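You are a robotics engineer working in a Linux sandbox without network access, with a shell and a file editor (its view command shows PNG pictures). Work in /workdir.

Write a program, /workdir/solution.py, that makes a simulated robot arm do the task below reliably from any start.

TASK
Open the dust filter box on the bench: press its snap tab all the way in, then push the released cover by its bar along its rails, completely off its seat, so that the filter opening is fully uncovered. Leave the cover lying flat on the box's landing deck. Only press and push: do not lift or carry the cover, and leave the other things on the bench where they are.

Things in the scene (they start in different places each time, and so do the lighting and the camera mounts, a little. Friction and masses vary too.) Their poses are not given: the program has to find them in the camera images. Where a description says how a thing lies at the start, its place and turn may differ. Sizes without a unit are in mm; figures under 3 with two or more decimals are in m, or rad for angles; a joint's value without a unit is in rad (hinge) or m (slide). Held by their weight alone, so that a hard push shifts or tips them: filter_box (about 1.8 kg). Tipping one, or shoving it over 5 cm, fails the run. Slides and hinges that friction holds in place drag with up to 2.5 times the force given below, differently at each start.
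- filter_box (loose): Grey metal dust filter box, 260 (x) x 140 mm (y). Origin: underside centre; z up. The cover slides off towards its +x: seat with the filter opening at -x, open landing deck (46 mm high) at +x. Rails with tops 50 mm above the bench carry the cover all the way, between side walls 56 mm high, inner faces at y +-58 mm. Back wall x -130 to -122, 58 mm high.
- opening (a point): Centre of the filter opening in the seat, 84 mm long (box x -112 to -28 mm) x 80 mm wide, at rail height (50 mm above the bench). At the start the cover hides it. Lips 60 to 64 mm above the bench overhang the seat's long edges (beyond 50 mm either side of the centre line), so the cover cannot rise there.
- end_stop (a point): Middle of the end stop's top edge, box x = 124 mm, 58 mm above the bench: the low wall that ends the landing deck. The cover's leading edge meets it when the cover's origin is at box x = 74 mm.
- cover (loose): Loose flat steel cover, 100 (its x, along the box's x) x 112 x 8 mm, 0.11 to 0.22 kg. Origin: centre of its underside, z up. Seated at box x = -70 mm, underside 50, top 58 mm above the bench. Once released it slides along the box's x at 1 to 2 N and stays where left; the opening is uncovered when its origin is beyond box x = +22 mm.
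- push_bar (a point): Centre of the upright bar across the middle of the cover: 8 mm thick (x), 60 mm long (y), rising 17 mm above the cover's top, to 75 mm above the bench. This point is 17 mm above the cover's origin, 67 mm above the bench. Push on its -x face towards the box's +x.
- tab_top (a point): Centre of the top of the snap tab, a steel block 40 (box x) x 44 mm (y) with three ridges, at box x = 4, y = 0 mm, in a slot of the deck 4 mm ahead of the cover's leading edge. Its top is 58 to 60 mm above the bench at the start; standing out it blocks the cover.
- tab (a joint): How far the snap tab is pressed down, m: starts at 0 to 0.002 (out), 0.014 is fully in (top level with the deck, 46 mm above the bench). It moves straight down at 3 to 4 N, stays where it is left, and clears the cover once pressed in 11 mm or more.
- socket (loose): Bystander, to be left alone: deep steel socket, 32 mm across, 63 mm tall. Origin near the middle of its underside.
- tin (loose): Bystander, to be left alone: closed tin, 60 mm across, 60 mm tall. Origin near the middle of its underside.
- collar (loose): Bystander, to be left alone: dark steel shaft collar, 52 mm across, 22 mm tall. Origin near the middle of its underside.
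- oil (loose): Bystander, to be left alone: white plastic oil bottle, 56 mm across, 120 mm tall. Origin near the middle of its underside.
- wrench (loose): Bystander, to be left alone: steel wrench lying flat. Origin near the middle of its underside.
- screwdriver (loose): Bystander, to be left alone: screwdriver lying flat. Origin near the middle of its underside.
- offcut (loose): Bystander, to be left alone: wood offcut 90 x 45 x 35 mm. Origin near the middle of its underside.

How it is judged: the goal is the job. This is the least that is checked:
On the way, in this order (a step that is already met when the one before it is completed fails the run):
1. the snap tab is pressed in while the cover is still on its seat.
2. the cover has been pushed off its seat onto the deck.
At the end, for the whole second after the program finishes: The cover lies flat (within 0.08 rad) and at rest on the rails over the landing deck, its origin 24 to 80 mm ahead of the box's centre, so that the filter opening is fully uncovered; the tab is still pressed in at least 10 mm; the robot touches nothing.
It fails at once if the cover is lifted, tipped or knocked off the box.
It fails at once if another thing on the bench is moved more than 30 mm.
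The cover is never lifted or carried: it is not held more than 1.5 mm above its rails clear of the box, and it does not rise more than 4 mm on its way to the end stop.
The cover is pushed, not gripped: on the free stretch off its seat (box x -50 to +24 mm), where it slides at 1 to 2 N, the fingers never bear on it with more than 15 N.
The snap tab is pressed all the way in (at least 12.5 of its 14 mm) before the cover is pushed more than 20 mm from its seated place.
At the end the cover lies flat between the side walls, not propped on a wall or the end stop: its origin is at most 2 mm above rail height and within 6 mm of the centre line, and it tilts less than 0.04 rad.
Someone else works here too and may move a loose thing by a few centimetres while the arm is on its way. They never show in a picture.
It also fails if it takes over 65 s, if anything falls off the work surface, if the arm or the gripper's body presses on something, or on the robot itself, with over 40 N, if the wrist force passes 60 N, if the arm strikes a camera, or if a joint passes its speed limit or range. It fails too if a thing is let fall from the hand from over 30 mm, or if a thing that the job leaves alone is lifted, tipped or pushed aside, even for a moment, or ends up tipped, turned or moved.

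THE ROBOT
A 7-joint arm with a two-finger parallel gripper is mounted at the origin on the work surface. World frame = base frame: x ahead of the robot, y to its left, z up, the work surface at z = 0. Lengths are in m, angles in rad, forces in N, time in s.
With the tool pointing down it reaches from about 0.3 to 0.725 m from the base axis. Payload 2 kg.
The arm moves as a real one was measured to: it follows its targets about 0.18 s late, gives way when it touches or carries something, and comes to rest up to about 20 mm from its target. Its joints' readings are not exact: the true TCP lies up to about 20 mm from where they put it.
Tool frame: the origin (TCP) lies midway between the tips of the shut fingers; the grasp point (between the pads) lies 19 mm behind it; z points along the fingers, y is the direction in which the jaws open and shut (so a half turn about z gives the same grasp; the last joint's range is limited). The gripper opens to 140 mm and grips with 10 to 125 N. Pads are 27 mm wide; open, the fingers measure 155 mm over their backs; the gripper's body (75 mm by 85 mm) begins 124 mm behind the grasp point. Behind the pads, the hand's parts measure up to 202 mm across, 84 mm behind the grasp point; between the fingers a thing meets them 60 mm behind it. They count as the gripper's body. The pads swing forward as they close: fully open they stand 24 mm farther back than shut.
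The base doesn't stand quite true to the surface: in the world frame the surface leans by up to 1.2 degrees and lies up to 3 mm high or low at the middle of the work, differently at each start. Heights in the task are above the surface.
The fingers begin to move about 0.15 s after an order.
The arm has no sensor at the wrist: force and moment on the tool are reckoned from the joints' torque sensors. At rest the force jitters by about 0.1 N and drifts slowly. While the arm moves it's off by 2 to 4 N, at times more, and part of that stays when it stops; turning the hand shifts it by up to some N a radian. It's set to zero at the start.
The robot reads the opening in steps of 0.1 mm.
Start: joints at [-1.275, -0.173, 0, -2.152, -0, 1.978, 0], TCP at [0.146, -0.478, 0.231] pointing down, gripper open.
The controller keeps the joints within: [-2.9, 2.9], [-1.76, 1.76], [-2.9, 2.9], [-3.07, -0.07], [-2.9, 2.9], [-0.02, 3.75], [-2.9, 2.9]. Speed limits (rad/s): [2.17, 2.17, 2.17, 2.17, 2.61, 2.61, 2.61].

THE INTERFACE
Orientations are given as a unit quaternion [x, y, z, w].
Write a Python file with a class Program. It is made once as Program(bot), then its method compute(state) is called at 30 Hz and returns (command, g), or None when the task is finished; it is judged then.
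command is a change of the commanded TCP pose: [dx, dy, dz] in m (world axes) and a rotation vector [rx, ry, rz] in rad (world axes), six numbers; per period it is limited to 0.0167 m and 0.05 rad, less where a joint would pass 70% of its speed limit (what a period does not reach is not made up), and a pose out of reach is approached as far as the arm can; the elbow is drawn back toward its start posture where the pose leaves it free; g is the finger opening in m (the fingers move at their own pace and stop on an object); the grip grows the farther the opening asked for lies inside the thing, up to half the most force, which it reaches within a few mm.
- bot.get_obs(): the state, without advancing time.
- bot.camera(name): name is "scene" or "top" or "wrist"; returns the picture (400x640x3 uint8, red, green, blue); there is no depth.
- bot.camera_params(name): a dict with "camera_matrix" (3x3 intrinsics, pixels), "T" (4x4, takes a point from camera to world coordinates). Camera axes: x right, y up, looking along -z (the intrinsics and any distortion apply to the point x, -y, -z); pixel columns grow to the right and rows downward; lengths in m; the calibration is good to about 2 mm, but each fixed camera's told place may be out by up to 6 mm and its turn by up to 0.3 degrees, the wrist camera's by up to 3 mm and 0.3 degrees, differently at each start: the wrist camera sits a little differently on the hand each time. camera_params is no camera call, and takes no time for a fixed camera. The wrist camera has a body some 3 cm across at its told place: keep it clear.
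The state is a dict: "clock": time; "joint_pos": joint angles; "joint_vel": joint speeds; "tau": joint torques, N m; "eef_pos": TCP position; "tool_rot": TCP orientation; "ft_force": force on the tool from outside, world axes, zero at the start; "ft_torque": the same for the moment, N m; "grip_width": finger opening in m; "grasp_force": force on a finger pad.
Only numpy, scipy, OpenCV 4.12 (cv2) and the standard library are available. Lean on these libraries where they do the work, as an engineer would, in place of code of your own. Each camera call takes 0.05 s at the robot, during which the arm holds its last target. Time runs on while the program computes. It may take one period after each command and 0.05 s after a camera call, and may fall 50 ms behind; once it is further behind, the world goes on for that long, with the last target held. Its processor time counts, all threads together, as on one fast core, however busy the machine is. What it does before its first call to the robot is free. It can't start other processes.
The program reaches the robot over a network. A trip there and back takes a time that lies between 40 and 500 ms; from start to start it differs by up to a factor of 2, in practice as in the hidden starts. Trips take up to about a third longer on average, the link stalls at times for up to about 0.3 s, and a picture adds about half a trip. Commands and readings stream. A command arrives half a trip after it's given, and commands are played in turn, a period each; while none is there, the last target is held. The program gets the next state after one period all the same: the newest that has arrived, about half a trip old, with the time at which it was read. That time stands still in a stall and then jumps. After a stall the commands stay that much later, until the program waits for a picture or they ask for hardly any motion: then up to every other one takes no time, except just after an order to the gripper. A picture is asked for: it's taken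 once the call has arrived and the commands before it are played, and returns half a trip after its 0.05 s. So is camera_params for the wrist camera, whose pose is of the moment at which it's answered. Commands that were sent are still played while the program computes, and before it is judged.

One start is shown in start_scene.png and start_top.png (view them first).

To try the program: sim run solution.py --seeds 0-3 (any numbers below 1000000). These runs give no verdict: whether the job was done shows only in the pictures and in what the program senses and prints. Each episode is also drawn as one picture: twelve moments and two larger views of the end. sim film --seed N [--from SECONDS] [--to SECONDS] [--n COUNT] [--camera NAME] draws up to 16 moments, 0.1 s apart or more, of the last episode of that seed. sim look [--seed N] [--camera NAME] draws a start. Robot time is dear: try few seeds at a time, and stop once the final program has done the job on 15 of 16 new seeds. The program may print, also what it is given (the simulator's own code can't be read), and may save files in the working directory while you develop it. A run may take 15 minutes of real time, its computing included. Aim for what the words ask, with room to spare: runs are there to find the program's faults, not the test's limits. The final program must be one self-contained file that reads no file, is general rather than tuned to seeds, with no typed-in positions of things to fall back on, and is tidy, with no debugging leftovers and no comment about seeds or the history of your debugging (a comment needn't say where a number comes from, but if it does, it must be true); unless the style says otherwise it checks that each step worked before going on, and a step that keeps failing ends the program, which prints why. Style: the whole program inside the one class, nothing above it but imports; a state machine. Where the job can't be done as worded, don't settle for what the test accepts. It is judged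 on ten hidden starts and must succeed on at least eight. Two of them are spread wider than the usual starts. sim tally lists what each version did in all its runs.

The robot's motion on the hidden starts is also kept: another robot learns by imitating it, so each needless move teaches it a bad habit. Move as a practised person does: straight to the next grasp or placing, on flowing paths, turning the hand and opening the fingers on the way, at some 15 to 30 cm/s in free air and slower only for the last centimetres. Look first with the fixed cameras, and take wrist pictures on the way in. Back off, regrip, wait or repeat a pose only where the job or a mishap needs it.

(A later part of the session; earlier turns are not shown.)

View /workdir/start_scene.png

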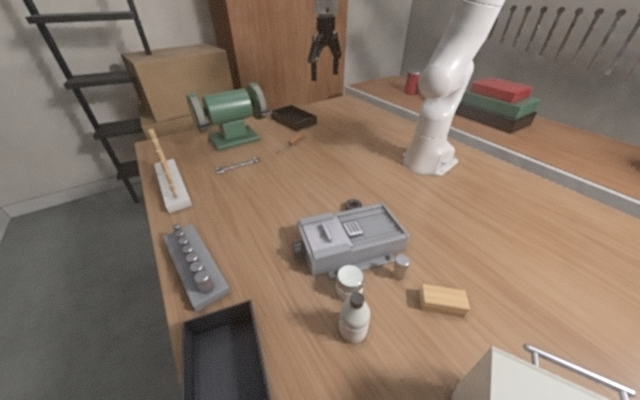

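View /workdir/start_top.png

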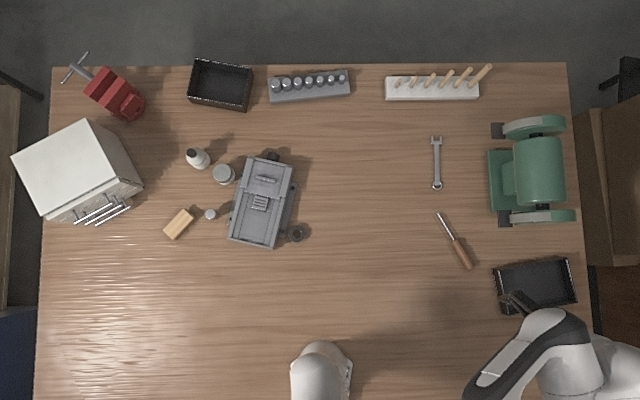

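```bash
cd /workdir; cat > solution.py <<'E'
import itertools
from collections import deque

import cv2
import numpy as np
from scipy.interpolate import BSpline
from scipy.ndimage import map_coordinates
from scipy.optimize import least_squares
from scipy.spatial.transform import Rotation


class Program:
    """Opens the dust filter box with shut fingers: presses the tab, then pushes the cover's bar.

    A state machine: each state is a method that returns the next state. States that move
    follow a planned path, one point a period. A box pose is (x, y, z, roll, pitch, yaw).
    """

    DT = 1 / 30
    MM = 1e-3
    TRIES = 3

    # The box in its own frame, in mm. Blocks are (x from, x to, half width, height).
    BLOCKS = ((-130, 130, 70, 56), (-130, -122, 70, 58), (124, 130, 70, 58),
              (-122, -30, 70, 64), (-90, 90, 92, 4))
    LIP_EDGES = (((-116, 50, 64), (-36, 50, 64)), ((-116, -50, 64), (-36, -50, 64)),
                 ((-30, 52, 64), (-30, 68, 64)), ((-30, -52, 64), (-30, -68, 64)))
    # The cover's leading edge and the long top edges of its bar, x from the cover's origin.
    COVER_EDGES = (((50, -46, 58), (50, 46, 58)), ((4, -27, 75), (4, 27, 75)),
                   ((-4, -27, 75), (-4, 27, 75)))
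    TAB_X, DECK_Z, TAB_OUT_Z = 4, 46, 60
    SEATED_X, GOAL_X, OPEN_X = -70, 52, 30
    BAR_TO_TCP = 11
    PUSH_Z, CLEAR_Z = 66, 92

    # The part of a wrist picture that the shut fingers may hide, in pixels.
    FINGERS = ((330, 212), (378, 212), (408, 270), (465, 270), (640, 385), (640, 400),
               (180, 400), (290, 270), (325, 262))

    FAST, BRISK, PUSHING, TOUCHING = 0.28, 0.18, 0.09, 0.03
    ACCELERATION = 0.7
    PRESS_FORCE, BUMP_FORCE = 16.0, 11.0

    def __init__(self, bot):
        self.bot = bot
        self.state = self.find_box
        self.obs = None
        self.box = None
        self.direction_known = False
        self.cover_x = self.SEATED_X
        self.mount = self.wrist_matrix = None
        self.failures = {}
        self.path = deque()
        self.trail = deque(maxlen=9)
        self.reference = self.commanded = self.lagged = None
        self.trim = np.zeros(3)
        self.trim_axes = np.zeros(3)
        self.last_clock = -1.0
        self.forces = deque(maxlen=3)
        self.force_zero = np.zeros(3)
        self.tips = deque(maxlen=6)
        self.in_view = np.zeros((400, 640), np.uint8)
        self.in_view[5:-5, 5:-5] = 1
        cv2.fillPoly(self.in_view, [np.array(self.FINGERS)], 0)
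        self.corners = [np.array(list(itertools.product((x0, x1), (-y, y), (0, z))), float)
                        for x0, x1, y, z in self.BLOCKS]
        self.block_edges = self.sample_edges(
            [(a, b) for corners in self.corners for a, b in itertools.combinations(corners, 2)
             if np.count_nonzero(a - b) == 1 and a[2] == b[2]])

    def compute(self, state):
        self.obs = state
        if self.reference is None:
            heading = Rotation.from_quat(state["tool_rot"]).apply([1, 0, 0])
            self.reference = np.r_[state["eef_pos"], np.arctan2(heading[1], heading[0])]
            self.commanded = self.reference.copy()
            self.lagged = self.reference[:3].copy()
        self.take_readings()
        while self.state is not None:
            previous, self.state = self.state, self.state()
            if self.state == previous:
                return self.next_command(), 0.0
        return None

    # ---- states ----

    def find_box(self):
        """Finds the box with the top camera and sets off for a point above its tab."""
        image = self.bot.camera("top")
        camera = self.bot.camera_params("top")
        self.box, score = self.match_footprint(
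            self.warmth(image), np.ones(image.shape[:2], np.uint8),
            self.projection(camera["camera_matrix"], camera["T"]),
            np.array([0.55, 0, 0, 0, 0, 0]), (0.25, 0.42), np.pi / 2)
        if score < 0.65:
            return self.retry("the box is not seen by the top camera", self.find_box_again)
        camera = self.bot.camera_params("wrist")
        self.wrist_matrix = camera["camera_matrix"]
        self.mount = np.linalg.inv(self.tool_pose(self.bot.get_obs())) @ camera["T"]

        start, hover = self.reference[:3], self.on_box(self.TAB_X, 0, 150)
        middle = (start + hover) / 2
        middle[:2] *= max(1.0, 0.43 / np.linalg.norm(middle[:2]))
        middle[2] = start[2]
        bearing = np.arctan2(hover[1], hover[0])
        self.plan([(middle, self.FAST), (hover + [0, 0, 0.06], self.FAST), (hover, 0.08)],
                  self.jaws_along_box((self.reference[3] + bearing) / 2))
        return self.travel

    def find_box_again(self):
        return self.find_box

    def travel(self):
        return self.travel if self.path else self.sight_from_above

    def sight_from_above(self):
        """Finds the box anew on the way in: it may have been moved."""
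        if not self.locate(self.wrist_view()):
            return self.look_higher("the box is not seen by the wrist camera")
        self.trim_axes[:] = 1
        self.plan([(self.on_box(self.TAB_X + 2, 0, 122), self.BRISK),
                   (self.on_box(self.TAB_X + 2, 0, self.CLEAR_Z), 0.05)],
                  self.jaws_along_box(self.reference[3]), start_speed=0.08)
        return self.approach

    def approach(self):
        return self.approach if self.path else self.aim_at_tab

    def aim_at_tab(self):
        if not self.locate(self.wrist_view()):
            return self.look_higher("the box is not seen by the wrist camera")
        return self.start_press

    def start_press(self):
        x = self.TAB_X + 2
        self.force_zero = self.force()
        self.plan([(self.on_box(x, 0, self.CLEAR_Z - 8), self.BRISK), (self.on_box(x, 0, 66), 0.05),
                   (self.on_box(x, 0, 56), self.TOUCHING), (self.on_box(x, 0, 0), self.TOUCHING)],
                  self.jaws_along_box(self.reference[3]), start_speed=0.05)
        return self.press

    def press(self):
        """Presses down until the tab stops the fingers firmly."""
        tip = self.in_box(self.obs["eef_pos"])
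        if tip[2] < self.TAB_OUT_Z + 8:
            self.trim_axes[:] = 0
        load = self.force()[2] - self.force_zero[2]
        if load < self.PRESS_FORCE and self.path:
            return self.press
        if load < self.PRESS_FORCE or abs(tip[2] - self.DECK_Z) > 7:
            return self.look_higher("the tab does not go all the way in")
        self.path.clear()
        return self.start_crossing

    def start_crossing(self):
        """Plans an arc over the bar to the cover's rear half."""
        x, y, _ = self.in_box(self.reference[:3])
        behind = self.cover_x - self.BAR_TO_TCP - 15
        self.plan([(self.on_box(x, y, 75), self.BRISK), (self.on_box(x - 5, 0, 104), self.BRISK),
                   (self.on_box(behind, 0, 104), self.BRISK), (self.on_box(behind, 0, 88), 0.05)])
        return self.cross

    def cross(self):
        if self.in_box(self.obs["eef_pos"])[2] > self.TAB_OUT_Z + 10:
            self.trim_axes[:] = 1
        return self.cross if self.path else self.check_tab

    def check_tab(self):
        """Sees that the tab stayed in and plans the push."""
        view = self.wrist_view()
        if not self.locate(view):
            return self.look_higher("the box is not seen by the wrist camera")
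        if self.tab_height(view) > (self.DECK_Z + self.TAB_OUT_Z) / 2:
            return self.look_higher("the tab still stands out")
        contact = self.cover_x - self.BAR_TO_TCP
        end = self.GOAL_X - self.BAR_TO_TCP
        self.force_zero = self.force()
        self.plan([(self.on_box(contact - 16, 0, self.PUSH_Z), 0.08),
                   (self.on_box(contact - 4, 0, self.PUSH_Z), 0.04),
                   (self.on_box(contact + 6, 0, self.PUSH_Z), 0.05),
                   (self.on_box(contact + 25, 0, self.PUSH_Z), self.PUSHING),
                   (self.on_box(end - 10, 0, self.PUSH_Z), self.PUSHING),
                   (self.on_box(end, 0, self.PUSH_Z), 0.0)], start_speed=0.05)
        return self.push

    def push(self):
        if np.linalg.norm(self.force() - self.force_zero) > self.BUMP_FORCE:
            return self.look_higher("the cover does not slide")
        if self.path:
            return self.push
        x = self.in_box(self.reference[:3])[0]
        self.trim_axes[:] = 0
        self.plan([(self.on_box(x - 20, 0, self.PUSH_Z), 0.10),
                   (self.on_box(x - 25, 0, 110), self.BRISK), (self.on_box(x - 25, 0, 150), 0.0)])
        return self.withdraw

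    def withdraw(self):
        return self.withdraw if self.path else self.check_cover

    def check_cover(self):
        view = self.wrist_view()
        self.cover_x = self.GOAL_X
        self.locate(view)
        self.cover_x = self.cover_position(view)
        print(f"Done: the tab is in and the cover lies at box x = {self.cover_x:.0f} mm.")
        return None

    def look_higher(self, reason):
        tip = self.in_box(self.obs["eef_pos"])
        self.plan([(self.on_box(tip[0] - 5, tip[1], 140), self.BRISK),
                   (self.on_box(self.TAB_X, 0, 160), 0.0)])
        return self.retry(reason, self.travel)

    def retry(self, reason, state):
        self.failures[reason] = self.failures.get(reason, 0) + 1
        if self.failures[reason] >= self.TRIES:
            print(f"Giving up: {reason}.")
            return None
        print(f"Trying again: {reason}.")
        return state

    # ---- motion ----

    def plan(self, waypoints, yaw=None, start_speed=0.0):
        """Lays a smooth path from the reference past (point, speed) waypoints to the last one."""
        points = np.array([self.reference[:3]] + [point for point, _ in waypoints])
        limits = [waypoints[0][1]] + [speed for _, speed in waypoints]
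        end_speed, limits[-1] = limits[-1], max(limits[-2:])
        degree = min(2, len(waypoints))
        knots = np.r_[[0] * degree, np.linspace(0, 1, len(points) - degree + 1), [1] * degree]
        spline = BSpline(knots, np.c_[points, limits], degree)(np.linspace(0, 1, 200))
        curve, speed = spline[:, :3], spline[:, 3]
        chords = np.diff(curve, axis=0)
        steps = np.linalg.norm(chords, axis=1) + 1e-9
        bend = np.linalg.norm(np.diff(chords / steps[:, None], axis=0), axis=1) / steps[1:]
        speed[1:-1] = np.minimum(speed[1:-1], np.sqrt(self.ACCELERATION / (bend + 1e-6)))
        speed[0], speed[-1] = start_speed, end_speed
        gain = 2 * self.ACCELERATION * np.r_[0, np.cumsum(steps)]
        speed = np.sqrt(np.min(speed ** 2 + np.abs(gain[:, None] - gain), axis=1))
        times = np.r_[0, np.cumsum(2 * steps / (speed[1:] + speed[:-1]))]
        share = np.linspace(0, 1, int(np.ceil(times[-1] / self.DT)) + 1)[1:]
        turn = 0.0 if yaw is None else yaw - self.reference[3]
        self.path = deque(np.column_stack(
            [np.interp(share * times[-1], times, axis) for axis in curve.T]
            + [self.reference[3] + turn * share ** 2 * (3 - 2 * share)]))

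    def take_readings(self):
        """Keeps the newest forces and trims away the arm's offset from where it should be by now."""
        if self.obs["clock"] == self.last_clock:
            return
        self.last_clock = self.obs["clock"]
        self.forces.append(self.obs["ft_force"])
        if len(self.trail) == self.trail.maxlen:
            errors = np.array(self.trail)[:-2] - self.obs["eef_pos"]
            error = errors[np.argmin(np.linalg.norm(errors, axis=1))]
            self.trim += 2.5 * self.DT * self.trim_axes * np.clip(error, -0.006, 0.006)
            self.trim = np.clip(self.trim, -0.025, 0.025)

    def next_command(self):
        if self.path:
            self.reference = self.path.popleft()
        self.advance_lag()
        step = self.reference + np.r_[self.trim, 0] - self.commanded
        step[:3] /= max(1.0, np.linalg.norm(step[:3]) / 0.015)
        step[3] = np.clip(step[3], -0.048, 0.048)
        self.commanded += step
        return np.r_[step[:3], 0, 0, step[3]]

    def advance_lag(self):
        self.lagged = self.lagged + 0.22 * (self.reference[:3] - self.lagged)
        self.trail.append(self.lagged)

    def force(self):
        return np.mean(self.forces, axis=0)

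    def jaws_along_box(self, near):
        """The hand's yaw nearest to a given one at which the jaws shut along the box's length."""
        return near + (self.box[5] - near) % np.pi - np.pi / 2

    # ---- geometry ----

    def place(self, pose, points):
        return Rotation.from_euler("xyz", pose[3:]).apply(np.multiply(points, self.MM)) + pose[:3]

    def on_box(self, x, y, z):
        return self.place(self.box, (x, y, z))

    def in_box(self, point):
        return Rotation.from_euler("xyz", self.box[3:]).inv().apply(point - self.box[:3]) / self.MM

    def project(self, projection, pose, points):
        pixels = self.place(pose, points) @ projection[:, :3].T + projection[:, 3]
        return pixels[:, :2] / pixels[:, 2:]

    @staticmethod
    def projection(matrix, camera_pose):
        return matrix @ np.diag([1, -1, -1]) @ np.linalg.inv(camera_pose)[:3]

    @staticmethod
    def tool_pose(obs):
        pose = np.eye(4)
        pose[:3, :3] = Rotation.from_quat(obs["tool_rot"]).as_matrix()
        pose[:3, 3] = obs["eef_pos"]
        return pose

    @staticmethod
    def sample_edges(edges):
        """Points about 5 mm apart along straight edges, and the edge's direction at each."""
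        points, directions = [], []
        for a, b in np.array(edges, float):
            length = np.linalg.norm(b - a)
            for along in np.arange(3, length - 2, 5):
                points.append(a + (b - a) * along / length)
                directions.append((b - a) / length)
        return np.array(points), np.array(directions)

    # ---- vision ----

    @staticmethod
    def warmth(image):
        """Red against blue: high on the wooden bench, near zero on grey metal."""
        red, _, blue = cv2.split(cv2.GaussianBlur(image.astype(np.float32), (0, 0), 0.8))
        return (red - blue) / (red + blue + 10)

    @staticmethod
    def read(image, pixels):
        return map_coordinates(image, [pixels[..., 1], pixels[..., 0]], order=1, mode="nearest")

    def wrist_view(self):
        """A wrist picture as (warmth, log brightness, projection)."""
        before = self.bot.get_obs()
        image = self.bot.camera("wrist")
        self.obs = self.bot.get_obs()
        for _ in range(int((self.obs["clock"] - before["clock"]) / self.DT)):
            self.advance_lag()
        # The picture is taken between the two readings, nearer to the later one.
        pose = self.tool_pose(self.obs)
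        pose[:3, 3] += 0.3 * (before["eef_pos"] - self.obs["eef_pos"])
        turn = Rotation.from_quat(before["tool_rot"]) * Rotation.from_quat(self.obs["tool_rot"]).inv()
        pose[:3, :3] = (turn ** 0.3).as_matrix() @ pose[:3, :3]
        grey = cv2.GaussianBlur(image.mean(axis=2, dtype=np.float32), (0, 0), 0.8)
        return self.warmth(image), np.log(grey + 5), self.projection(self.wrist_matrix, pose @ self.mount)

    def match_footprint(self, warmth, in_view, projection, guess, reach, turn):
        """Slides and turns the box's footprint over a plan of the grey things around a guess."""
        cell, half = 0.005, 34
        cells = np.round(np.array(reach) / cell).astype(int) + half
        x0, y0 = guess[:2] - cells * cell
        to_image = projection @ [[cell, 0, x0], [0, cell, y0], [0, 0, guess[2] + 0.05], [0, 0, 1]]
        wood = np.percentile(warmth[::4, ::4], 70)
        grey = (np.clip(2 - 4 * warmth / wood, -1, 1) * in_view).astype(np.float32)
        plan = cv2.warpPerspective(grey, to_image, tuple(2 * cells + 1),
                                   flags=cv2.INTER_LINEAR | cv2.WARP_INVERSE_MAP)
        u, v = np.meshgrid(*[np.arange(-half, half + 1) * cell] * 2)
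        best, best_score = None, -np.inf
        for yaw in guess[5] + np.arange(-turn, turn + 1e-6, np.radians(5)):
            x = np.abs(u * np.cos(yaw) + v * np.sin(yaw))
            y = np.abs(v * np.cos(yaw) - u * np.sin(yaw))
            inside = ((x < 0.13) & (y < 0.07)) | ((x < 0.09) & (y < 0.085))
            around = (x < 0.15) & (y < 0.105) & ~inside
            template = (0.6 * inside / inside.sum() - 0.4 * around / around.sum()).astype(np.float32)
            _, score, _, (i, j) = cv2.minMaxLoc(cv2.matchTemplate(plan, template, cv2.TM_CCORR))
            if score > best_score:
                best = np.r_[x0 + (i + half) * cell, y0 + (j + half) * cell, guess[2:5], yaw]
                best_score = score
        return best, best_score

    def locate(self, view):
        """Updates the box's pose from a wrist view and says whether the box was recognised."""
        pose, _ = self.match_footprint(view[0], self.in_view, view[2], self.box, (0.08, 0.08),
                                       np.radians(25))
        pose = self.fit_edges(view, pose, 16, False)[0]
        pose = self.fit_edges(view, pose, 8, False)[0]
        poses = [pose]
        if not self.direction_known:
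            poses.append(pose * [1, 1, 1, -1, -1, 1] + [0, 0, 0, 0, 0, np.pi])
        pose = max((self.fit_edges(view, pose, 5, True) for pose in poses), key=lambda fit: fit[2])[0]
        pose, outline, detail = self.fit_edges(view, pose, 3, True)
        if outline < 0.6 or detail < 0.5:
            return False
        self.box, self.direction_known = pose, True
        return True

    def edge_normals(self, projection, pose, points, directions):
        pixels = self.project(projection, pose, points)
        along = self.project(projection, pose, points + directions) - pixels
        return pixels, along[:, ::-1] * [1, -1] / np.linalg.norm(along, axis=1)[:, None]

    def contrast(self, image, pixels, normals):
        return self.read(image, pixels + 0.8 * normals) - self.read(image, pixels - 0.8 * normals)

    def fit_edges(self, view, pose, search, with_detail):
        """One round of fitting the model's edges to those within `search` pixels in the picture.

        Returns the pose and the shares of the outline and of the inner detail that agree with it.
        """
        warmth, brightness, projection = view
        solid = np.zeros(warmth.shape, np.uint8)
        for corners in self.corners:
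            hull = cv2.convexHull(np.round(16 * self.project(projection, pose, corners)).astype(np.int32))
            cv2.fillConvexPoly(solid, hull, 1, shift=4)
        cover = np.add(self.COVER_EDGES, (self.cover_x, 0, 0))
        groups = [(warmth, self.block_edges)]
        if with_detail:
            groups.append((brightness, self.sample_edges(np.r_[self.LIP_EDGES, cover])))

        offsets = np.linspace(-search, search, 41)
        rows = []
        for group, (image, (points, directions)) in enumerate(groups):
            pixels, normals = self.edge_normals(projection, pose, points, directions)
            keep = self.read(self.in_view, pixels) > 0
            if group == 0:
                outward = -self.contrast(solid.astype(np.float32), pixels, 2.1 * normals)
                keep &= np.abs(outward) > 0.9
                normals *= np.sign(outward)[:, None]
            points, pixels, normals = points[keep], pixels[keep], normals[keep]
            strength = self.contrast(image, pixels[:, None] + offsets[:, None] * normals[:, None],
                                     normals[:, None])
            strength = np.abs(strength) if group else strength
            rows.append(np.c_[points, pixels + offsets[strength.argmax(axis=1), None] * normals, normals,
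                              strength.max(axis=1) > (0.03, 0.05)[group], np.full(len(points), group)])
        points, targets, normals, found, group = np.hsplit(np.concatenate(rows), [3, 5, 7, 8])
        found, group = found[:, 0] > 0, group[:, 0]
        if found.sum() < 40:
            return pose, 0.0, 0.0

        def misses(candidate):
            return np.sum((self.project(projection, candidate, points) - targets) * normals, axis=1)

        pose = least_squares(lambda candidate: np.r_[misses(candidate)[found], candidate[3:5] / 0.02],
                             pose, loss="cauchy", f_scale=search / 4, x_scale=[1, 1, 1, 8, 8, 8],
                             max_nfev=6).x
        agree = found & (np.abs(misses(pose)) < 1.5)
        return (pose, *(agree[group == g].sum() / max(1, np.sum(group == g)) for g in (0, 1)))

    def tab_height(self, view):
        """The height of the tab's top, from where its three dark ridges appear."""
        _, brightness, projection = view
        x, y = (axis.ravel() for axis in np.meshgrid(np.arange(-14, 15.0), np.arange(-20, 21.0, 2)))
        ridges = (np.abs((x + 5) % 10 - 5) < 1.6) & (np.abs(y) < 17)
        heights = np.arange(self.DECK_Z - 4, self.TAB_OUT_Z + 4, 0.5)
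        darkness = []
        for z in heights:
            patch = self.read(brightness, self.project(
                projection, self.box, np.c_[x + self.TAB_X, y, np.full(x.shape, z)]))
            darkness.append(patch[~ridges].mean() - patch[ridges].mean())
        return heights[np.argmax(darkness)]

    def cover_position(self, view):
        return self.cover_x
E
cat > dev_tail.py <<'E'


import pickle, time
_Base = Program
class _Bot:
    def __init__(s,b,pics): s.b=b; s.pics=pics
    def get_obs(s): return s.b.get_obs()
    def camera_params(s,n): return s.b.camera_params(n)
    def camera(s,n):
        a=s.b.get_obs(); im=s.b.camera(n); s.pics.append(dict(n=n,im=im,a=a,b=s.b.get_obs())); return im
class Program(_Base):
    def __init__(s,bot):
        s.pics=[]; s.log=[]; super().__init__(_Bot(bot,s.pics))
    def match_footprint(s,*a):
        r=super().match_footprint(*a)
        if s.mount is None: print('top',np.round(r[0][:2]*1e3),round(np.degrees(r[0][5])),round(r[1],2))
        return r
    def fit_edges(s,*a):
        s.lastfit=super().fit_edges(*a); return s.lastfit
    def locate(s,view):
        s.pics[-1].update(P=view[2],guess=s.box.copy(),cover=s.cover_x,state=s.state.__name__); t=time.process_time()
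        r=super().locate(view); s.pics[-1]['box']=s.box.copy(); p=s.pics[-1]
        print('%.2f %-16s'%(s.obs['clock'],s.state.__name__),r,np.round(s.on_box(4,0,46)*1e3,1),np.round(np.degrees(s.box[3:]),1),np.round(s.lastfit[1:],2),'tip',np.round(s.in_box(s.obs['eef_pos'])),'moved %.0f in %.2f cpu %.3f'%(1e3*np.linalg.norm(p['a']['eef_pos']-p['b']['eef_pos']),p['b']['clock']-p['a']['clock'],time.process_time()-t))
        return r
    def tab_height(s,v):
        r=super().tab_height(v); print('tab',r); return r
    def compute(s,st):
        c=super().compute(st)
        if c is None:
            pickle.dump(dict(log=s.log,pics=s.pics),open('data/r_%d.pkl'%time.time_ns(),'wb'))
        else: s.log.append(dict(st=st,state=s.state.__name__,ref=s.reference.copy(),trim=s.trim.copy(),box=s.box.copy(),zero=s.force_zero.copy()))
        return c
E
cat > show.py <<'E'
import numpy as np,pickle,glob,sys
from scipy.spatial.transform import Rotation as Rot
np.set_printoptions(precision=1,suppress=True,linewidth=200,formatter={'float':'{:6.1f}'.format})
d=pickle.load(open(sorted(glob.glob('data/r_*'))[int(sys.argv[1])],'rb'))
for l in [l for l in d['log'] if l['state']!='travel'][::int(sys.argv[2])]:
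    R=Rot.from_euler('xyz',l['box'][3:]).inv();b=lambda p:R.apply(p-l['box'][:3])*1e3
    print('%5.2f %-9s'%(l['st']['clock'],l['state']),'ref',b(l['ref'][:3]),'tip',b(l['st']['eef_pos']),'trim',R.apply(l['trim'])*1e3,'F',R.apply(l['st']['ft_force']),round(l['st']['grasp_force'],1))
E
cat solution.py dev_tail.py > dev.py; sim run dev.py --seeds 0; python show.py -1 2
```

```text
seed 0: ran (18.47 s)
  peaks (forces smoothed over 0.04 s; joint_speed as a share of its limit): {'wrist_N': 22.69, 'joint_speed': 0.32}
  printed:
    top [ 590. -115.] 5 0.82
    2.88 sight_from_above True [ 594.2 -134.3   52.1] [-0.6 -0.   2.1] [0.95 0.81] tip [ -8.  23. 156.] moved 44 in 0.21 cpu 0.046
    3.47 aim_at_tab       True [ 595.5 -133.1   50.3] [-0.5 -0.1  2. ] [0.97 0.85] tip [ -1.  -4. 111.] moved 21 in 0.15 cpu 0.028
    6.83 check_tab        False [ 595.5 -133.1   50.3] [-0.5 -0.1  2. ] [0.59 0.29] tip [-82.  -0.  91.] moved 25 in 0.15 cpu 0.032
    Trying again: the box is not seen by the wrist camera.
    7.97 sight_from_above True [ 598.2 -132.5   55.6] [-0.7 -0.2  2.2] [0.95 0.83] tip [-10.   1. 159.] moved 18 in 0.14 cpu 0.032
    8.58 aim_at_tab       True [ 595.5 -132.    50.8] [-0.7 -0.2  2.3] [0.97 0.85] tip [  5.   0. 110.] moved 23 in 0.15 cpu 0.036
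    12.04 check_tab        False [ 595.5 -132.    50.8] [-0.7 -0.2  2.3] [0.56 0.33] tip [-87.   2.  92.] moved 34 in 0.19 cpu 0.024
    Trying again: the box is not seen by the wrist camera.
    13.18 sight_from_above True [ 599.4 -132.3   55.4] [-0.6 -0.1  2.2] [0.95 0.8 ] tip [-10.   0. 157.] moved 19 in 0.14 cpu 0.040
    13.81 aim_at_tab       True [ 595.9 -131.9   48.8] [-0.6 -0.1  2.3] [0.97 0.85] tip [  6.  -0. 109.] moved 24 in 0.16 cpu 0.044
    17.13 check_tab        False [ 595.9 -131.9   48.8] [-0.6 -0.1  2.3] [0.59 0.06] tip [-86.   2.  91.] moved 34 in 0.20 cpu 0.036
    Giving up: the box is not seen by the wrist camera.
seed 0 drawn, picture: /workdir/pics/film_6_0.png
1 run
 2.67 approach  ref [   4.7   16.7  141.8] tip [ -31.9    4.8  188.5] trim [   0.0    0.0    0.0] F [   0.4    1.5    0.0] 0.0
 2.96 approach  ref [   5.0   12.0  135.2] tip [  -5.8   24.2  145.4] trim [   1.0   -1.0    0.2] F [   1.4    1.0   -0.8] 0.0
 3.02 approach  ref [   5.5    6.9  125.6] tip [  -5.4   23.9  139.3] trim [   1.9   -2.1    0.9] F [   1.0    0.8   -2.7] 0.0
 3.08 approach  ref [   5.8    2.9  114.6] tip [  -5.3   22.7  136.7] trim [   2.9   -3.1    1.7] F [   2.4    1.6   -2.0] 0.0
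 3.16 approach  ref [   5.9    0.8  104.3] tip [  -4.7   19.1  135.1] trim [   3.9   -4.0    2.5] F [   1.4    0.5   -1.6] 0.0
 3.22 approach  ref [   6.0    0.1   96.7] tip [  -4.1   15.0  133.4] trim [   4.8   -4.6    3.0] F [   0.6    0.8    0.1] 0.0
 3.29 approach  ref [   6.0   -0.0   92.0] tip [  -2.9    8.7  129.3] trim [   5.8   -4.6    3.1] F [  -0.2    0.9    1.1] 0.0
 3.51 press     ref [   5.3   -0.6   89.0] tip [  -0.4   -5.4  105.4] trim [   6.8   -4.0    2.7] F [  -1.0    1.2   -0.5] 0.0
 3.57 press     ref [   5.9   -0.1   81.1] tip [  -0.0   -5.6   98.8] trim [   7.5   -3.1    2.6] F [  -1.2    0.4   -1.4] 0.0
 3.64 press     ref [   6.0    0.0   73.0] tip [   0.2   -4.7   93.2] trim [   8.3   -2.3    2.6] F [  -0.3   -0.7   -2.9] 0.0
 3.70 press     ref [   6.0    0.0   67.6] tip [   0.8   -3.7   90.7] trim [   9.1   -1.7    2.7] F [  -0.6    0.1   -1.7] 0.0
 3.77 press     ref [   6.0    0.0   63.8] tip [   2.2   -2.7   88.3] trim [   9.6   -1.3    2.7] F [  -0.6   -0.2   -1.1] 0.0
 3.84 press     ref [   6.0    0.0   60.9] tip [   4.3   -1.5   84.5] trim [   9.9   -1.0    2.7] F [  -0.7   -0.6   -0.3] 0.0
 3.90 press     ref [   6.0    0.0   58.4] tip [   5.8   -0.5   80.5] trim [  10.0   -1.0    2.7] F [  -0.3   -0.3   -0.3] 0.0
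 3.98 press     ref [   6.0    0.0   56.0] tip [   7.2    0.8   74.5] trim [   9.8   -1.1    2.8] F [  -0.7    0.5   -0.6] 0.0
 4.04 press     ref [   6.0    0.0   53.6] tip [   7.9    1.5   69.3] trim [   9.4   -1.3    2.8] F [  -0.7    1.7   -0.3] 0.0
 4.11 press     ref [   6.0    0.0   51.3] tip [   8.3    1.8   64.8] trim [   9.3   -1.5    2.9] F [  -0.1    1.3   -0.5] 0.0
 4.17 press     ref [   6.0    0.0   49.1] tip [   8.6    1.6   61.5] trim [   9.3   -1.5    2.9] F [   0.1    1.7   -0.7] 0.0
 4.24 press     ref [   6.0    0.0   46.9] tip [   8.6    1.6   59.9] trim [   9.3   -1.5    2.9] F [  -1.1    2.3    5.5] 3.0
 4.31 press     ref [   6.0    0.0   44.7] tip [   8.6    1.5   59.7] trim [   9.3   -1.5    2.9] F [  -0.8    2.7    5.6] 3.3
 4.37 press     ref [   6.0    0.0   42.6] tip [   8.6    1.5   59.4] trim [   9.3   -1.5    2.9] F [  -1.5    2.9    5.3] 3.3
 4.43 press     ref [   6.0   -0.0   40.4] tip [   8.6    1.5   59.2] trim [   9.3   -1.5    2.9] F [  -1.5    3.5    5.3] 3.3
 4.51 press     ref [   6.0    0.0   38.3] tip [   8.7    1.5   58.9] trim [   9.3   -1.5    2.9] F [  -1.5    3.2    5.8] 3.3
 4.57 press     ref [   6.0    0.0   36.2] tip [   8.7    1.5   58.6] trim [   9.3   -1.5    2.9] F [  -1.6    3.3    6.0] 3.3
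 4.63 press     ref [   6.0    0.0   34.2] tip [   8.7    1.5   57.9] trim [   9.3   -1.5    2.9] F [  -2.4    3.6    6.3] 3.3
 4.70 press     ref [   6.0    0.0   32.1] tip [   8.7    1.5   56.7] trim [   9.3   -1.5    2.9] F [  -2.5    3.7    6.6] 3.4
 4.77 press     ref [   6.0    0.0   30.0] tip [   8.8    1.6   55.0] trim [   9.3   -1.5    2.9] F [  -2.4    3.2    6.2] 3.4
 4.83 press     ref [   6.0    0.0   28.0] tip [   8.8    1.6   52.9] trim [   9.3   -1.5    2.9] F [  -2.3    3.3    6.1] 3.4
 4.91 press     ref [   6.0   -0.0   26.0] tip [   8.8    1.7   50.3] trim [   9.3   -1.5    2.9] F [  -2.6    3.2    5.8] 3.4
 4.97 press     ref [   6.0    0.0   23.9] tip [   9.0    1.8   48.5] trim [   9.3   -1.5    2.9] F [  -6.5    4.5   23.6] 14.1
 5.04 press     ref [   6.0    0.0   21.9] tip [   9.0    1.8   48.6] trim [   9.3   -1.5    2.9] F [  -5.8    3.8   13.1] 7.2
 5.11 press     ref [   6.0   -0.0   19.9] tip [   9.0    1.8   48.6] trim [   9.3   -1.5    2.9] F [  -5.8    3.8   14.6] 8.0
 5.17 press     ref [   6.0   -0.0   17.9] tip [   8.9    1.8   48.6] trim [   9.3   -1.5    2.9] F [  -5.8    3.6   15.6] 8.4
 5.23 press     ref [   6.0   -0.0   15.9] tip [   8.9    1.8   48.5] trim [   9.3   -1.5    2.9] F [  -5.9    3.7   17.0] 9.0
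 5.30 cross     ref [   6.0    0.0   15.7] tip [   8.9    1.8   48.5] trim [   9.3   -1.5    2.9] F [  -6.1    3.8   17.8] 9.6
 5.37 cross     ref [   6.0    0.0   18.4] tip [   8.9    1.8   48.5] trim [   9.3   -1.5    2.9] F [  -6.5    4.0   19.0] 10.1
 5.43 cross     ref [   6.0    0.0   24.5] tip [   8.9    1.8   48.5] trim [   9.3   -1.5    2.9] F [  -6.8    3.8   20.0] 10.6
 5.51 cross     ref [   5.9    0.0   33.6] tip [   9.0    1.8   48.5] trim [   9.3   -1.5    2.9] F [  -6.6    3.7   19.6] 10.4
 5.58 cross     ref [   5.8   -0.0   45.3] tip [   9.0    1.9   48.6] trim [   9.3   -1.5    2.9] F [  -6.1    3.6   17.3] 9.3
 5.63 cross     ref [   5.6    0.0   57.2] tip [   9.0    1.9   48.7] trim [   9.3   -1.5    2.9] F [  -5.7    3.4   14.2] 7.8
 5.71 cross     ref [   5.2    0.0   69.1] tip [   9.1    1.9   48.9] trim [   9.3   -1.5    2.9] F [  -4.6    2.7    8.4] 5.0
 5.78 cross     ref [   4.6    0.0   80.0] tip [   9.2    1.8   49.2] trim [   9.3   -1.5    2.9] F [  -3.2    2.4    2.1] 1.8
 5.83 cross     ref [   3.8   -0.0   87.8] tip [   9.4    1.0   49.7] trim [   9.3   -1.5    2.9] F [  -0.8    1.3   -2.5] 0.0
 5.91 cross     ref [   2.1    0.0   93.0] tip [  11.0   -1.5   52.3] trim [   9.3   -1.5    2.9] F [  -0.4   -0.0   -2.7] 0.0
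 5.97 cross     ref [  -2.9    0.0   97.4] tip [  13.7   -3.8   56.8] trim [   9.3   -1.5    2.9] F [   0.1   -0.8   -2.3] 0.0
 6.04 cross     ref [ -11.9    0.0  100.8] tip [  16.3   -6.0   65.4] trim [   9.3   -1.5    2.9] F [  -0.2    0.5   -2.2] 0.0
 6.10 cross     ref [ -23.5    0.0  102.8] tip [  17.1   -7.0   73.1] trim [   9.3   -1.5    2.9] F [   0.4    1.9   -3.0] 0.0
 6.17 cross     ref [ -35.4    0.0  103.7] tip [  16.7   -7.4   82.7] trim [   8.3   -0.4    2.4] F [   1.1    0.9   -1.3] 0.0
 6.23 cross     ref [ -47.3    0.0  104.0] tip [  15.4   -7.6   89.3] trim [   7.3    0.6    1.6] F [   1.7   -1.0   -1.5] 0.0
 6.31 cross     ref [ -59.2    0.0  103.7] tip [  11.4   -7.9   95.8] trim [   6.4    1.7    0.6] F [   1.8    1.1   -0.7] 0.0
 6.37 cross     ref [ -71.0    0.0  102.7] tip [   5.2   -8.1   98.6] trim [   5.4    2.7   -0.2] F [   3.1    0.5   -0.2] 0.0
 6.43 cross     ref [ -82.4    0.0  100.5] tip [  -5.9   -7.8   99.8] trim [   4.4    3.7   -0.7] F [   1.8   -0.0   -0.1] 0.0
 6.51 cross     ref [ -90.6    0.0   96.9] tip [ -21.6   -6.7   99.6] trim [   3.9    4.8   -0.8] F [   0.3   -0.2   -0.2] 0.0
 6.58 cross     ref [ -94.9   -0.0   92.5] tip [ -36.8   -5.3   98.8] trim [   4.1    5.7   -0.4] F [   0.8    1.0   -0.6] 0.0
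 6.64 cross     ref [ -96.0   -0.0   88.0] tip [ -51.0   -4.0   97.5] trim [   4.3    6.4    0.3] F [   0.1    1.0   -0.3] 0.0
 8.01 approach  ref [   2.4   -0.5  148.1] tip [  -5.7    1.5  158.1] trim [   1.6    4.0    1.1] F [   0.3    0.3   -0.0] 0.0
 8.07 approach  ref [   3.5   -0.4  138.5] tip [  -1.9    1.4  155.7] trim [   1.6    3.7    0.7] F [   1.0    0.7   -0.3] 0.0
 8.14 approach  ref [   4.6   -0.2  126.8] tip [   0.9    1.0  152.8] trim [   1.5    3.4    0.5] F [   0.9    1.2    0.0] 0.0
 8.21 approach  ref [   5.4   -0.1  115.1] tip [   1.5    0.7  149.9] trim [   1.3    3.2    0.6] F [   0.3    0.1    1.1] 0.0
 8.27 approach  ref [   5.8   -0.0  104.5] tip [   0.6    0.7  146.3] trim [   1.3    3.0    0.7] F [  -1.0    0.2    0.7] 0.0
 8.33 approach  ref [   6.0   -0.0   96.7] tip [  -1.0    1.1  140.6] trim [   1.8    2.7    0.8] F [  -0.9   -0.9    2.6] 0.0
 8.40 approach  ref [   6.0    0.0   92.0] tip [  -1.0    1.2  133.1] trim [   2.5    2.5    0.6] F [  -1.6    0.6    1.2] 0.0
 8.62 press     ref [   7.8   -0.5   92.1] tip [   5.8    0.4  104.7] trim [   3.1    2.2    0.5] F [  -0.5   -0.7   -2.3] 0.0
 8.69 press     ref [   6.6   -0.2   84.4] tip [   6.2    0.5   97.7] trim [   3.5    2.0    0.7] F [  -0.4    0.0   -1.6] 0.0
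 8.75 press     ref [   6.0   -0.0   75.4] tip [   6.3    0.5   94.0] trim [   3.8    1.8    1.2] F [   0.4    0.7   -1.7] 0.0
 8.82 press     ref [   6.0    0.0   69.2] tip [   6.5    0.5   91.9] trim [   4.0    1.7    1.1] F [   0.0    0.8   -0.9] 0.0
 8.89 press     ref [   6.0    0.0   65.0] tip [   7.2    0.2   90.1] trim [   4.1    1.6    1.1] F [   0.1    1.0    0.2] 0.0
 8.95 press     ref [   6.0    0.0   61.9] tip [   7.5    0.1   87.5] trim [   4.0    1.5    1.2] F [  -0.9   -0.3    0.7] 0.0
 9.02 press     ref [   6.0    0.0   59.3] tip [   7.4    0.0   82.8] trim [   3.9    1.5    1.2] F [  -1.6   -0.7    0.1] 0.0
 9.08 press     ref [   6.0    0.0   56.8] tip [   6.9    0.1   76.9] trim [   3.9    1.4    1.4] F [  -1.9   -1.0   -0.2] 0.0
 9.15 press     ref [   6.0    0.0   54.5] tip [   6.4    0.3   70.9] trim [   3.8    1.4    1.2] F [  -0.3    0.4   -0.6] 0.0
 9.22 press     ref [   6.0    0.0   52.2] tip [   6.0    0.3   65.7] trim [   3.9    1.3    1.2] F [  -0.6   -0.3   -0.1] 0.0
 9.28 press     ref [   6.0    0.0   49.9] tip [   5.8    0.2   61.5] trim [   3.9    1.3    1.2] F [  -0.3   -0.0    1.2] 0.0
 9.36 press     ref [   6.0    0.0   47.7] tip [   5.9    0.1   58.0] trim [   3.9    1.3    1.2] F [   1.3    0.9   -0.0] 0.0
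 9.42 press     ref [   6.0    0.0   45.6] tip [   6.0   -0.0   56.0] trim [   3.9    1.3    1.2] F [   0.2   -0.0   -0.6] 0.0
 9.45 press     ref [   6.0   -0.0   43.4] tip [   6.1   -0.1   55.0] trim [   3.9    1.3    1.2] F [  -0.2    0.2   -0.5] 0.0
 9.56 press     ref [   6.0    0.0   41.3] tip [   6.2   -0.3   52.1] trim [   3.9    1.3    1.2] F [   0.2   -0.4   -0.8] 0.0
 9.62 press     ref [   6.0   -0.0   39.2] tip [   6.3   -0.3   50.4] trim [   3.9    1.3    1.2] F [   0.1   -0.3   -0.5] 0.0
 9.68 press     ref [   6.0   -0.0   37.1] tip [   6.2   -0.3   48.9] trim [   3.9    1.3    1.2] F [  -0.7   -1.2    1.7] 1.6
 9.75 press     ref [   6.0    0.0   35.0] tip [   6.4   -0.3   48.8] trim [   3.9    1.3    1.2] F [  -2.6   -1.3    5.3] 3.1
 9.82 press     ref [   6.0    0.0   33.0] tip [   6.4   -0.3   48.8] trim [   3.9    1.3    1.2] F [  -2.4   -1.2    5.5] 2.8
 9.88 press     ref [   6.0    0.0   30.9] tip [   6.3   -0.3   48.7] trim [   3.9    1.3    1.2] F [  -2.3   -1.1    6.3] 3.2
 9.95 press     ref [   6.0   -0.0   28.9] tip [   6.3   -0.3   48.7] trim [   3.9    1.3    1.2] F [  -2.0   -1.2    7.6] 3.9
10.02 press     ref [   6.0    0.0   26.8] tip [   6.3   -0.3   48.7] trim [   3.9    1.3    1.2] F [  -2.7   -1.2    8.7] 4.3
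10.09 press     ref [   6.0    0.0   24.8] tip [   6.3   -0.3   48.6] trim [   3.9    1.3    1.2] F [  -3.0   -0.8   10.3] 5.2
10.16 press     ref [   6.0    0.0   22.8] tip [   6.3   -0.3   48.6] trim [   3.9    1.3    1.2] F [  -3.2   -0.6   11.8] 5.9
10.22 press     ref [   6.0   -0.0   20.8] tip [   6.3   -0.3   48.5] trim [   3.9    1.3    1.2] F [  -3.6   -0.7   12.9] 6.5
10.29 press     ref [   6.0   -0.0   18.8] tip [   6.3   -0.3   48.5] trim [   3.9    1.3    1.2] F [  -3.9   -0.6   14.4] 7.2
10.35 press     ref [   6.0   -0.0   16.8] tip [   6.3   -0.3   48.4] trim [   3.9    1.3    1.2] F [  -4.3   -0.5   15.7] 7.8
10.42 press     ref [   6.0   -0.0   14.8] tip [   6.3   -0.3   48.4] trim [   3.9    1.3    1.2] F [  -4.6   -0.3   17.0] 8.5
10.48 cross     ref [   6.0   -0.0   14.7] tip [   6.3   -0.3   48.3] trim [   3.9    1.3    1.2] F [  -4.9    0.0   18.3] 9.1
10.55 cross     ref [   6.0   -0.0   17.3] tip [   6.3   -0.2   48.3] trim [   3.9    1.3    1.2] F [  -5.4    0.1   19.6] 9.8
10.62 cross     ref [   6.0    0.0   23.5] tip [   6.3   -0.2   48.3] trim [   3.9    1.3    1.2] F [  -5.8    0.2   21.2] 10.5
10.69 cross     ref [   5.9    0.0   32.7] tip [   6.3   -0.2   48.2] trim [   3.9    1.3    1.2] F [  -6.0    0.3   22.2] 11.0
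10.76 cross     ref [   5.8    0.0   44.5] tip [   6.4   -0.3   48.3] trim [   3.9    1.3    1.2] F [  -5.9    0.2   21.2] 10.4
10.82 cross     ref [   5.6    0.0   56.4] tip [   6.4   -0.3   48.4] trim [   3.9    1.3    1.2] F [  -5.4    0.1   18.2] 9.0
10.89 cross     ref [   5.2   -0.0   68.4] tip [   6.5   -0.3   48.5] trim [   3.9    1.3    1.2] F [  -4.7    0.1   13.9] 6.8
10.95 cross     ref [   4.6   -0.0   79.4] tip [   6.6   -0.3   48.7] trim [   3.9    1.3    1.2] F [  -4.0    0.0    8.5] 4.2
11.03 cross     ref [   3.8    0.0   87.5] tip [   6.7   -0.4   49.0] trim [   3.9    1.3    1.2] F [  -1.2   -1.0    1.2] 0.8
11.09 cross     ref [   2.2    0.0   92.8] tip [   7.0   -0.8   49.9] trim [   3.9    1.3    1.2] F [  -0.7   -1.3   -1.7] 0.0
11.16 cross     ref [  -2.6    0.0   97.2] tip [   8.6   -1.7   53.1] trim [   3.9    1.3    1.2] F [  -1.3   -0.5   -3.6] 0.0
11.22 cross     ref [ -11.5    0.0  100.6] tip [  10.5   -2.8   58.3] trim [   3.9    1.3    1.2] F [  -1.2   -0.5   -3.8] 0.0
11.28 cross     ref [ -23.1    0.0  102.8] tip [  11.8   -3.6   66.4] trim [   3.9    1.3    1.2] F [  -1.3   -0.3   -2.9] 0.0
11.35 cross     ref [ -35.0    0.0  103.7] tip [  11.9   -4.3   75.1] trim [   3.4    1.6    1.2] F [  -1.2    1.1   -2.1] 0.0
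11.43 cross     ref [ -47.0    0.0  104.0] tip [  10.7   -4.9   84.5] trim [   2.4    2.4    1.0] F [   0.7    0.2   -2.0] 0.0
11.49 cross     ref [ -58.9    0.0  103.7] tip [   8.3   -5.6   91.4] trim [   1.4    3.3    0.6] F [   0.9    0.7   -1.7] 0.0
11.56 cross     ref [ -70.8    0.0  102.7] tip [   3.0   -6.4   96.0] trim [   0.5    4.3    0.2] F [   1.9    1.0   -0.3] 0.0
11.62 cross     ref [ -82.3    0.0  100.5] tip [  -6.3   -6.7   98.2] trim [  -0.5    5.4   -0.0] F [   0.9    0.6    0.0] 0.0
11.69 cross     ref [ -90.6    0.0   96.9] tip [ -18.8   -6.2   98.8] trim [  -1.4    6.4    0.1] F [   1.8   -0.5   -0.2] 0.0
11.75 cross     ref [ -94.9   -0.0   92.5] tip [ -31.5   -5.3   98.7] trim [  -1.9    7.3    0.5] F [   1.2   -0.8   -0.9] 0.0
11.82 cross     ref [ -96.0   -0.0   88.0] tip [ -48.5   -3.6   98.0] trim [  -2.0    8.0    1.1] F [   1.3    0.3   -1.3] 0.0
13.21 approach  ref [   1.1    0.6  148.7] tip [  -7.5    0.3  156.5] trim [   2.9    6.1   -0.8] F [   0.5   -0.3   -0.5] 0.0
13.28 approach  ref [   2.6    0.4  139.0] tip [  -2.7    0.4  153.7] trim [   2.9    6.1   -0.8] F [  -0.3   -1.5   -1.6] 0.0
13.34 approach  ref [   4.0    0.2  127.3] tip [  -0.1    0.2  151.1] trim [   2.8    6.2   -0.8] F [  -2.1   -0.7   -0.5] 0.0
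13.41 approach  ref [   5.1    0.1  115.5] tip [   0.8    0.0  148.5] trim [   2.6    6.3   -0.9] F [  -2.2    0.1    0.4] 0.0
13.48 approach  ref [   5.7    0.0  104.6] tip [  -0.1    0.4  144.1] trim [   2.6    6.3   -0.7] F [  -2.6    0.7    0.3] 0.0
13.55 approach  ref [   6.0    0.0   96.8] tip [  -1.6    0.8  138.4] trim [   3.1    6.3   -0.6] F [  -1.4    1.3    0.0] 0.0
13.62 approach  ref [   6.0    0.0   92.0] tip [  -1.5    0.9  130.8] trim [   3.7    6.2   -0.3] F [  -0.4   -0.7   -0.0] 0.0
13.84 press     ref [   8.5   -0.5   93.9] tip [   6.7   -0.1  104.4] trim [   4.3    6.1   -0.2] F [  -0.1    0.2   -1.0] 0.0
13.90 press     ref [   7.0   -0.2   86.2] tip [   7.1   -0.0   98.4] trim [   4.6    6.0    0.3] F [  -1.0    2.3   -0.7] 0.0
13.97 press     ref [   6.0   -0.0   76.8] tip [   7.1    0.1   94.0] trim [   4.9    5.9    1.0] F [  -2.2    1.3   -0.0] 0.0
14.03 press     ref [   6.0    0.0   70.0] tip [   7.3    0.1   92.6] trim [   5.1    5.8    1.2] F [  -1.3    1.8   -0.2] 0.0
14.11 press     ref [   6.0    0.0   65.6] tip [   7.9   -0.0   91.3] trim [   5.1    5.8    1.3] F [  -1.4    1.5    1.0] 0.0
14.17 press     ref [   6.0    0.0   62.3] tip [   8.2   -0.0   88.9] trim [   5.0    5.7    1.2] F [  -0.8    1.1    1.5] 0.0
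14.24 press     ref [   6.0    0.0   59.7] tip [   8.0    0.2   83.6] trim [   4.9    5.7    1.0] F [  -1.4    0.6    1.0] 0.0
14.31 press     ref [   6.0    0.0   57.2] tip [   7.3    0.6   77.4] trim [   4.7    5.6    1.2] F [  -1.1    0.8   -0.2] 0.0
14.37 press     ref [   6.0    0.0   54.8] tip [   6.8    0.8   71.9] trim [   4.7    5.4    1.2] F [  -0.3    0.4   -0.6] 0.0
14.43 press     ref [   6.0   -0.0   52.5] tip [   6.3    1.1   66.3] trim [   4.6    5.2    1.2] F [  -0.0   -1.0   -0.9] 0.0
14.51 press     ref [   6.0    0.0   50.2] tip [   6.1    1.3   61.3] trim [   4.6    5.2    1.2] F [  -0.1   -0.7   -0.2] 0.0
14.57 press     ref [   6.0    0.0   48.0] tip [   6.1    1.4   58.1] trim [   4.6    5.2    1.2] F [  -0.6   -0.7   -0.7] 0.0
14.63 press     ref [   6.0    0.0   45.8] tip [   6.2    1.4   56.0] trim [   4.6    5.2    1.2] F [  -0.3   -0.9   -1.4] 0.0
14.70 press     ref [   6.0    0.0   43.7] tip [   6.4    1.4   54.1] trim [   4.6    5.2    1.2] F [  -0.1   -0.1   -1.7] 0.0
14.78 press     ref [   6.0   -0.0   41.5] tip [   6.5    1.5   52.2] trim [   4.6    5.2    1.2] F [   0.1    0.2   -1.4] 0.0
14.84 press     ref [   6.0    0.0   39.4] tip [   6.8    1.4   50.8] trim [   4.6    5.2    1.2] F [  -2.1    0.7   10.4] 6.4
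14.90 press     ref [   6.0    0.0   37.3] tip [   6.8    1.4   50.9] trim [   4.6    5.2    1.2] F [  -2.7    0.4    6.0] 3.7
14.97 press     ref [   6.0    0.0   35.2] tip [   6.8    1.5   50.8] trim [   4.6    5.2    1.2] F [  -2.4    0.4    5.9] 3.5
15.04 press     ref [   6.0   -0.0   33.1] tip [   6.7    1.5   50.8] trim [   4.6    5.2    1.2] F [  -2.4    0.3    6.5] 3.8
15.11 press     ref [   6.0    0.0   31.1] tip [   6.7    1.5   50.8] trim [   4.6    5.2    1.2] F [  -2.2    0.2    7.3] 4.1
15.17 press     ref [   6.0    0.0   29.0] tip [   6.7    1.5   50.7] trim [   4.6    5.2    1.2] F [  -2.7    0.2    8.6] 4.8
15.24 press     ref [   6.0    0.0   27.0] tip [   6.7    1.5   50.7] trim [   4.6    5.2    1.2] F [  -2.9    0.3   10.2] 5.5
15.31 press     ref [   6.0    0.0   25.0] tip [   6.7    1.5   50.6] trim [   4.6    5.2    1.2] F [  -3.3    0.3   11.5] 6.2
15.37 press     ref [   6.0    0.0   22.9] tip [   6.7    1.5   50.6] trim [   4.6    5.2    1.2] F [  -3.8    0.5   12.6] 6.8
15.43 press     ref [   6.0    0.0   20.9] tip [   6.7    1.5   50.5] trim [   4.6    5.2    1.2] F [  -4.1    0.5   13.9] 7.5
15.51 press     ref [   6.0   -0.0   18.9] tip [   6.7    1.5   50.5] trim [   4.6    5.2    1.2] F [  -4.7    0.6   15.5] 8.2
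15.57 cross     ref [   6.0    0.0   18.7] tip [   6.7    1.5   50.4] trim [   4.6    5.2    1.2] F [  -4.9    0.5   16.9] 8.9
15.64 cross     ref [   6.0   -0.0   21.3] tip [   6.7    1.5   50.4] trim [   4.6    5.2    1.2] F [  -5.1    0.8   18.1] 9.6
15.70 cross     ref [   6.0    0.0   27.3] tip [   6.7    1.5   50.4] trim [   4.6    5.2    1.2] F [  -5.4    1.0   19.4] 10.1
15.77 cross     ref [   5.9    0.0   36.2] tip [   6.7    1.5   50.3] trim [   4.6    5.2    1.2] F [  -5.5    0.9   19.8] 10.3
15.84 cross     ref [   5.8   -0.0   47.7] tip [   6.7    1.5   50.4] trim [   4.6    5.2    1.2] F [  -5.3    0.9   17.6] 9.3
15.90 cross     ref [   5.5    0.0   59.4] tip [   6.8    1.5   50.5] trim [   4.6    5.2    1.2] F [  -4.8    0.9   14.5] 7.8
15.97 cross     ref [   5.1   -0.0   71.1] tip [   6.9    1.5   50.7] trim [   4.6    5.2    1.2] F [  -4.0    0.9    9.6] 5.3
16.03 cross     ref [   4.4    0.0   81.4] tip [   7.0    1.4   50.9] trim [   4.6    5.2    1.2] F [  -3.5    0.7    4.1] 2.6
16.10 cross     ref [   3.6    0.0   88.7] tip [   7.1    1.4   51.3] trim [   4.6    5.2    1.2] F [  -0.0   -0.0   -1.7] 0.0
16.18 cross     ref [   1.6    0.0   93.6] tip [   8.1    1.1   53.4] trim [   4.6    5.2    1.2] F [   0.1   -0.1   -3.2] 0.0
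16.24 cross     ref [  -3.8    0.0   97.8] tip [  10.4    0.4   58.2] trim [   4.6    5.2    1.2] F [   0.0    0.3   -1.3] 0.0
16.30 cross     ref [ -13.1   -0.0  101.1] tip [  12.0   -0.1   64.4] trim [   4.6    5.2    1.2] F [  -0.4   -0.2   -2.0] 0.0
16.37 cross     ref [ -24.7    0.0  102.9] tip [  12.6   -0.5   72.6] trim [   4.6    5.2    1.2] F [  -1.8   -0.3   -0.8] 0.0
16.40 cross     ref [ -36.4    0.0  103.8] tip [  12.5   -0.6   76.8] trim [   4.1    5.3    1.2] F [  -1.2   -0.2   -2.0] 0.0
16.50 cross     ref [ -48.2    0.0  104.0] tip [  10.6   -1.1   88.4] trim [   3.6    5.4    0.8] F [   2.6    1.1   -1.6] 0.0
16.57 cross     ref [ -59.9    0.0  103.7] tip [   6.3   -1.8   94.5] trim [   2.6    5.6   -0.0] F [   2.0    0.4   -1.0] 0.0
16.63 cross     ref [ -71.6    0.0  102.6] tip [   1.1   -2.2   97.4] trim [   1.7    6.0   -0.6] F [   0.6    1.7   -1.1] 0.0
16.71 cross     ref [ -82.8    0.0  100.4] tip [  -8.5   -2.2   99.0] trim [   0.7    6.3   -0.9] F [   0.7    1.5   -1.3] 0.0
16.77 cross     ref [ -90.8    0.0   96.8] tip [ -18.4   -1.8   99.1] trim [  -0.3    6.6   -0.8] F [   1.2    0.4   -2.1] 0.0
16.83 cross     ref [ -94.9   -0.0   92.4] tip [ -31.6   -1.0   98.5] trim [  -1.0    6.8   -0.3] F [   1.6    0.4   -0.5] 0.0
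16.90 cross     ref [ -96.0   -0.0   88.0] tip [ -45.8   -0.0   97.5] trim [  -1.2    6.9    0.4] F [   2.3   -1.2   -0.6] 0.0
```

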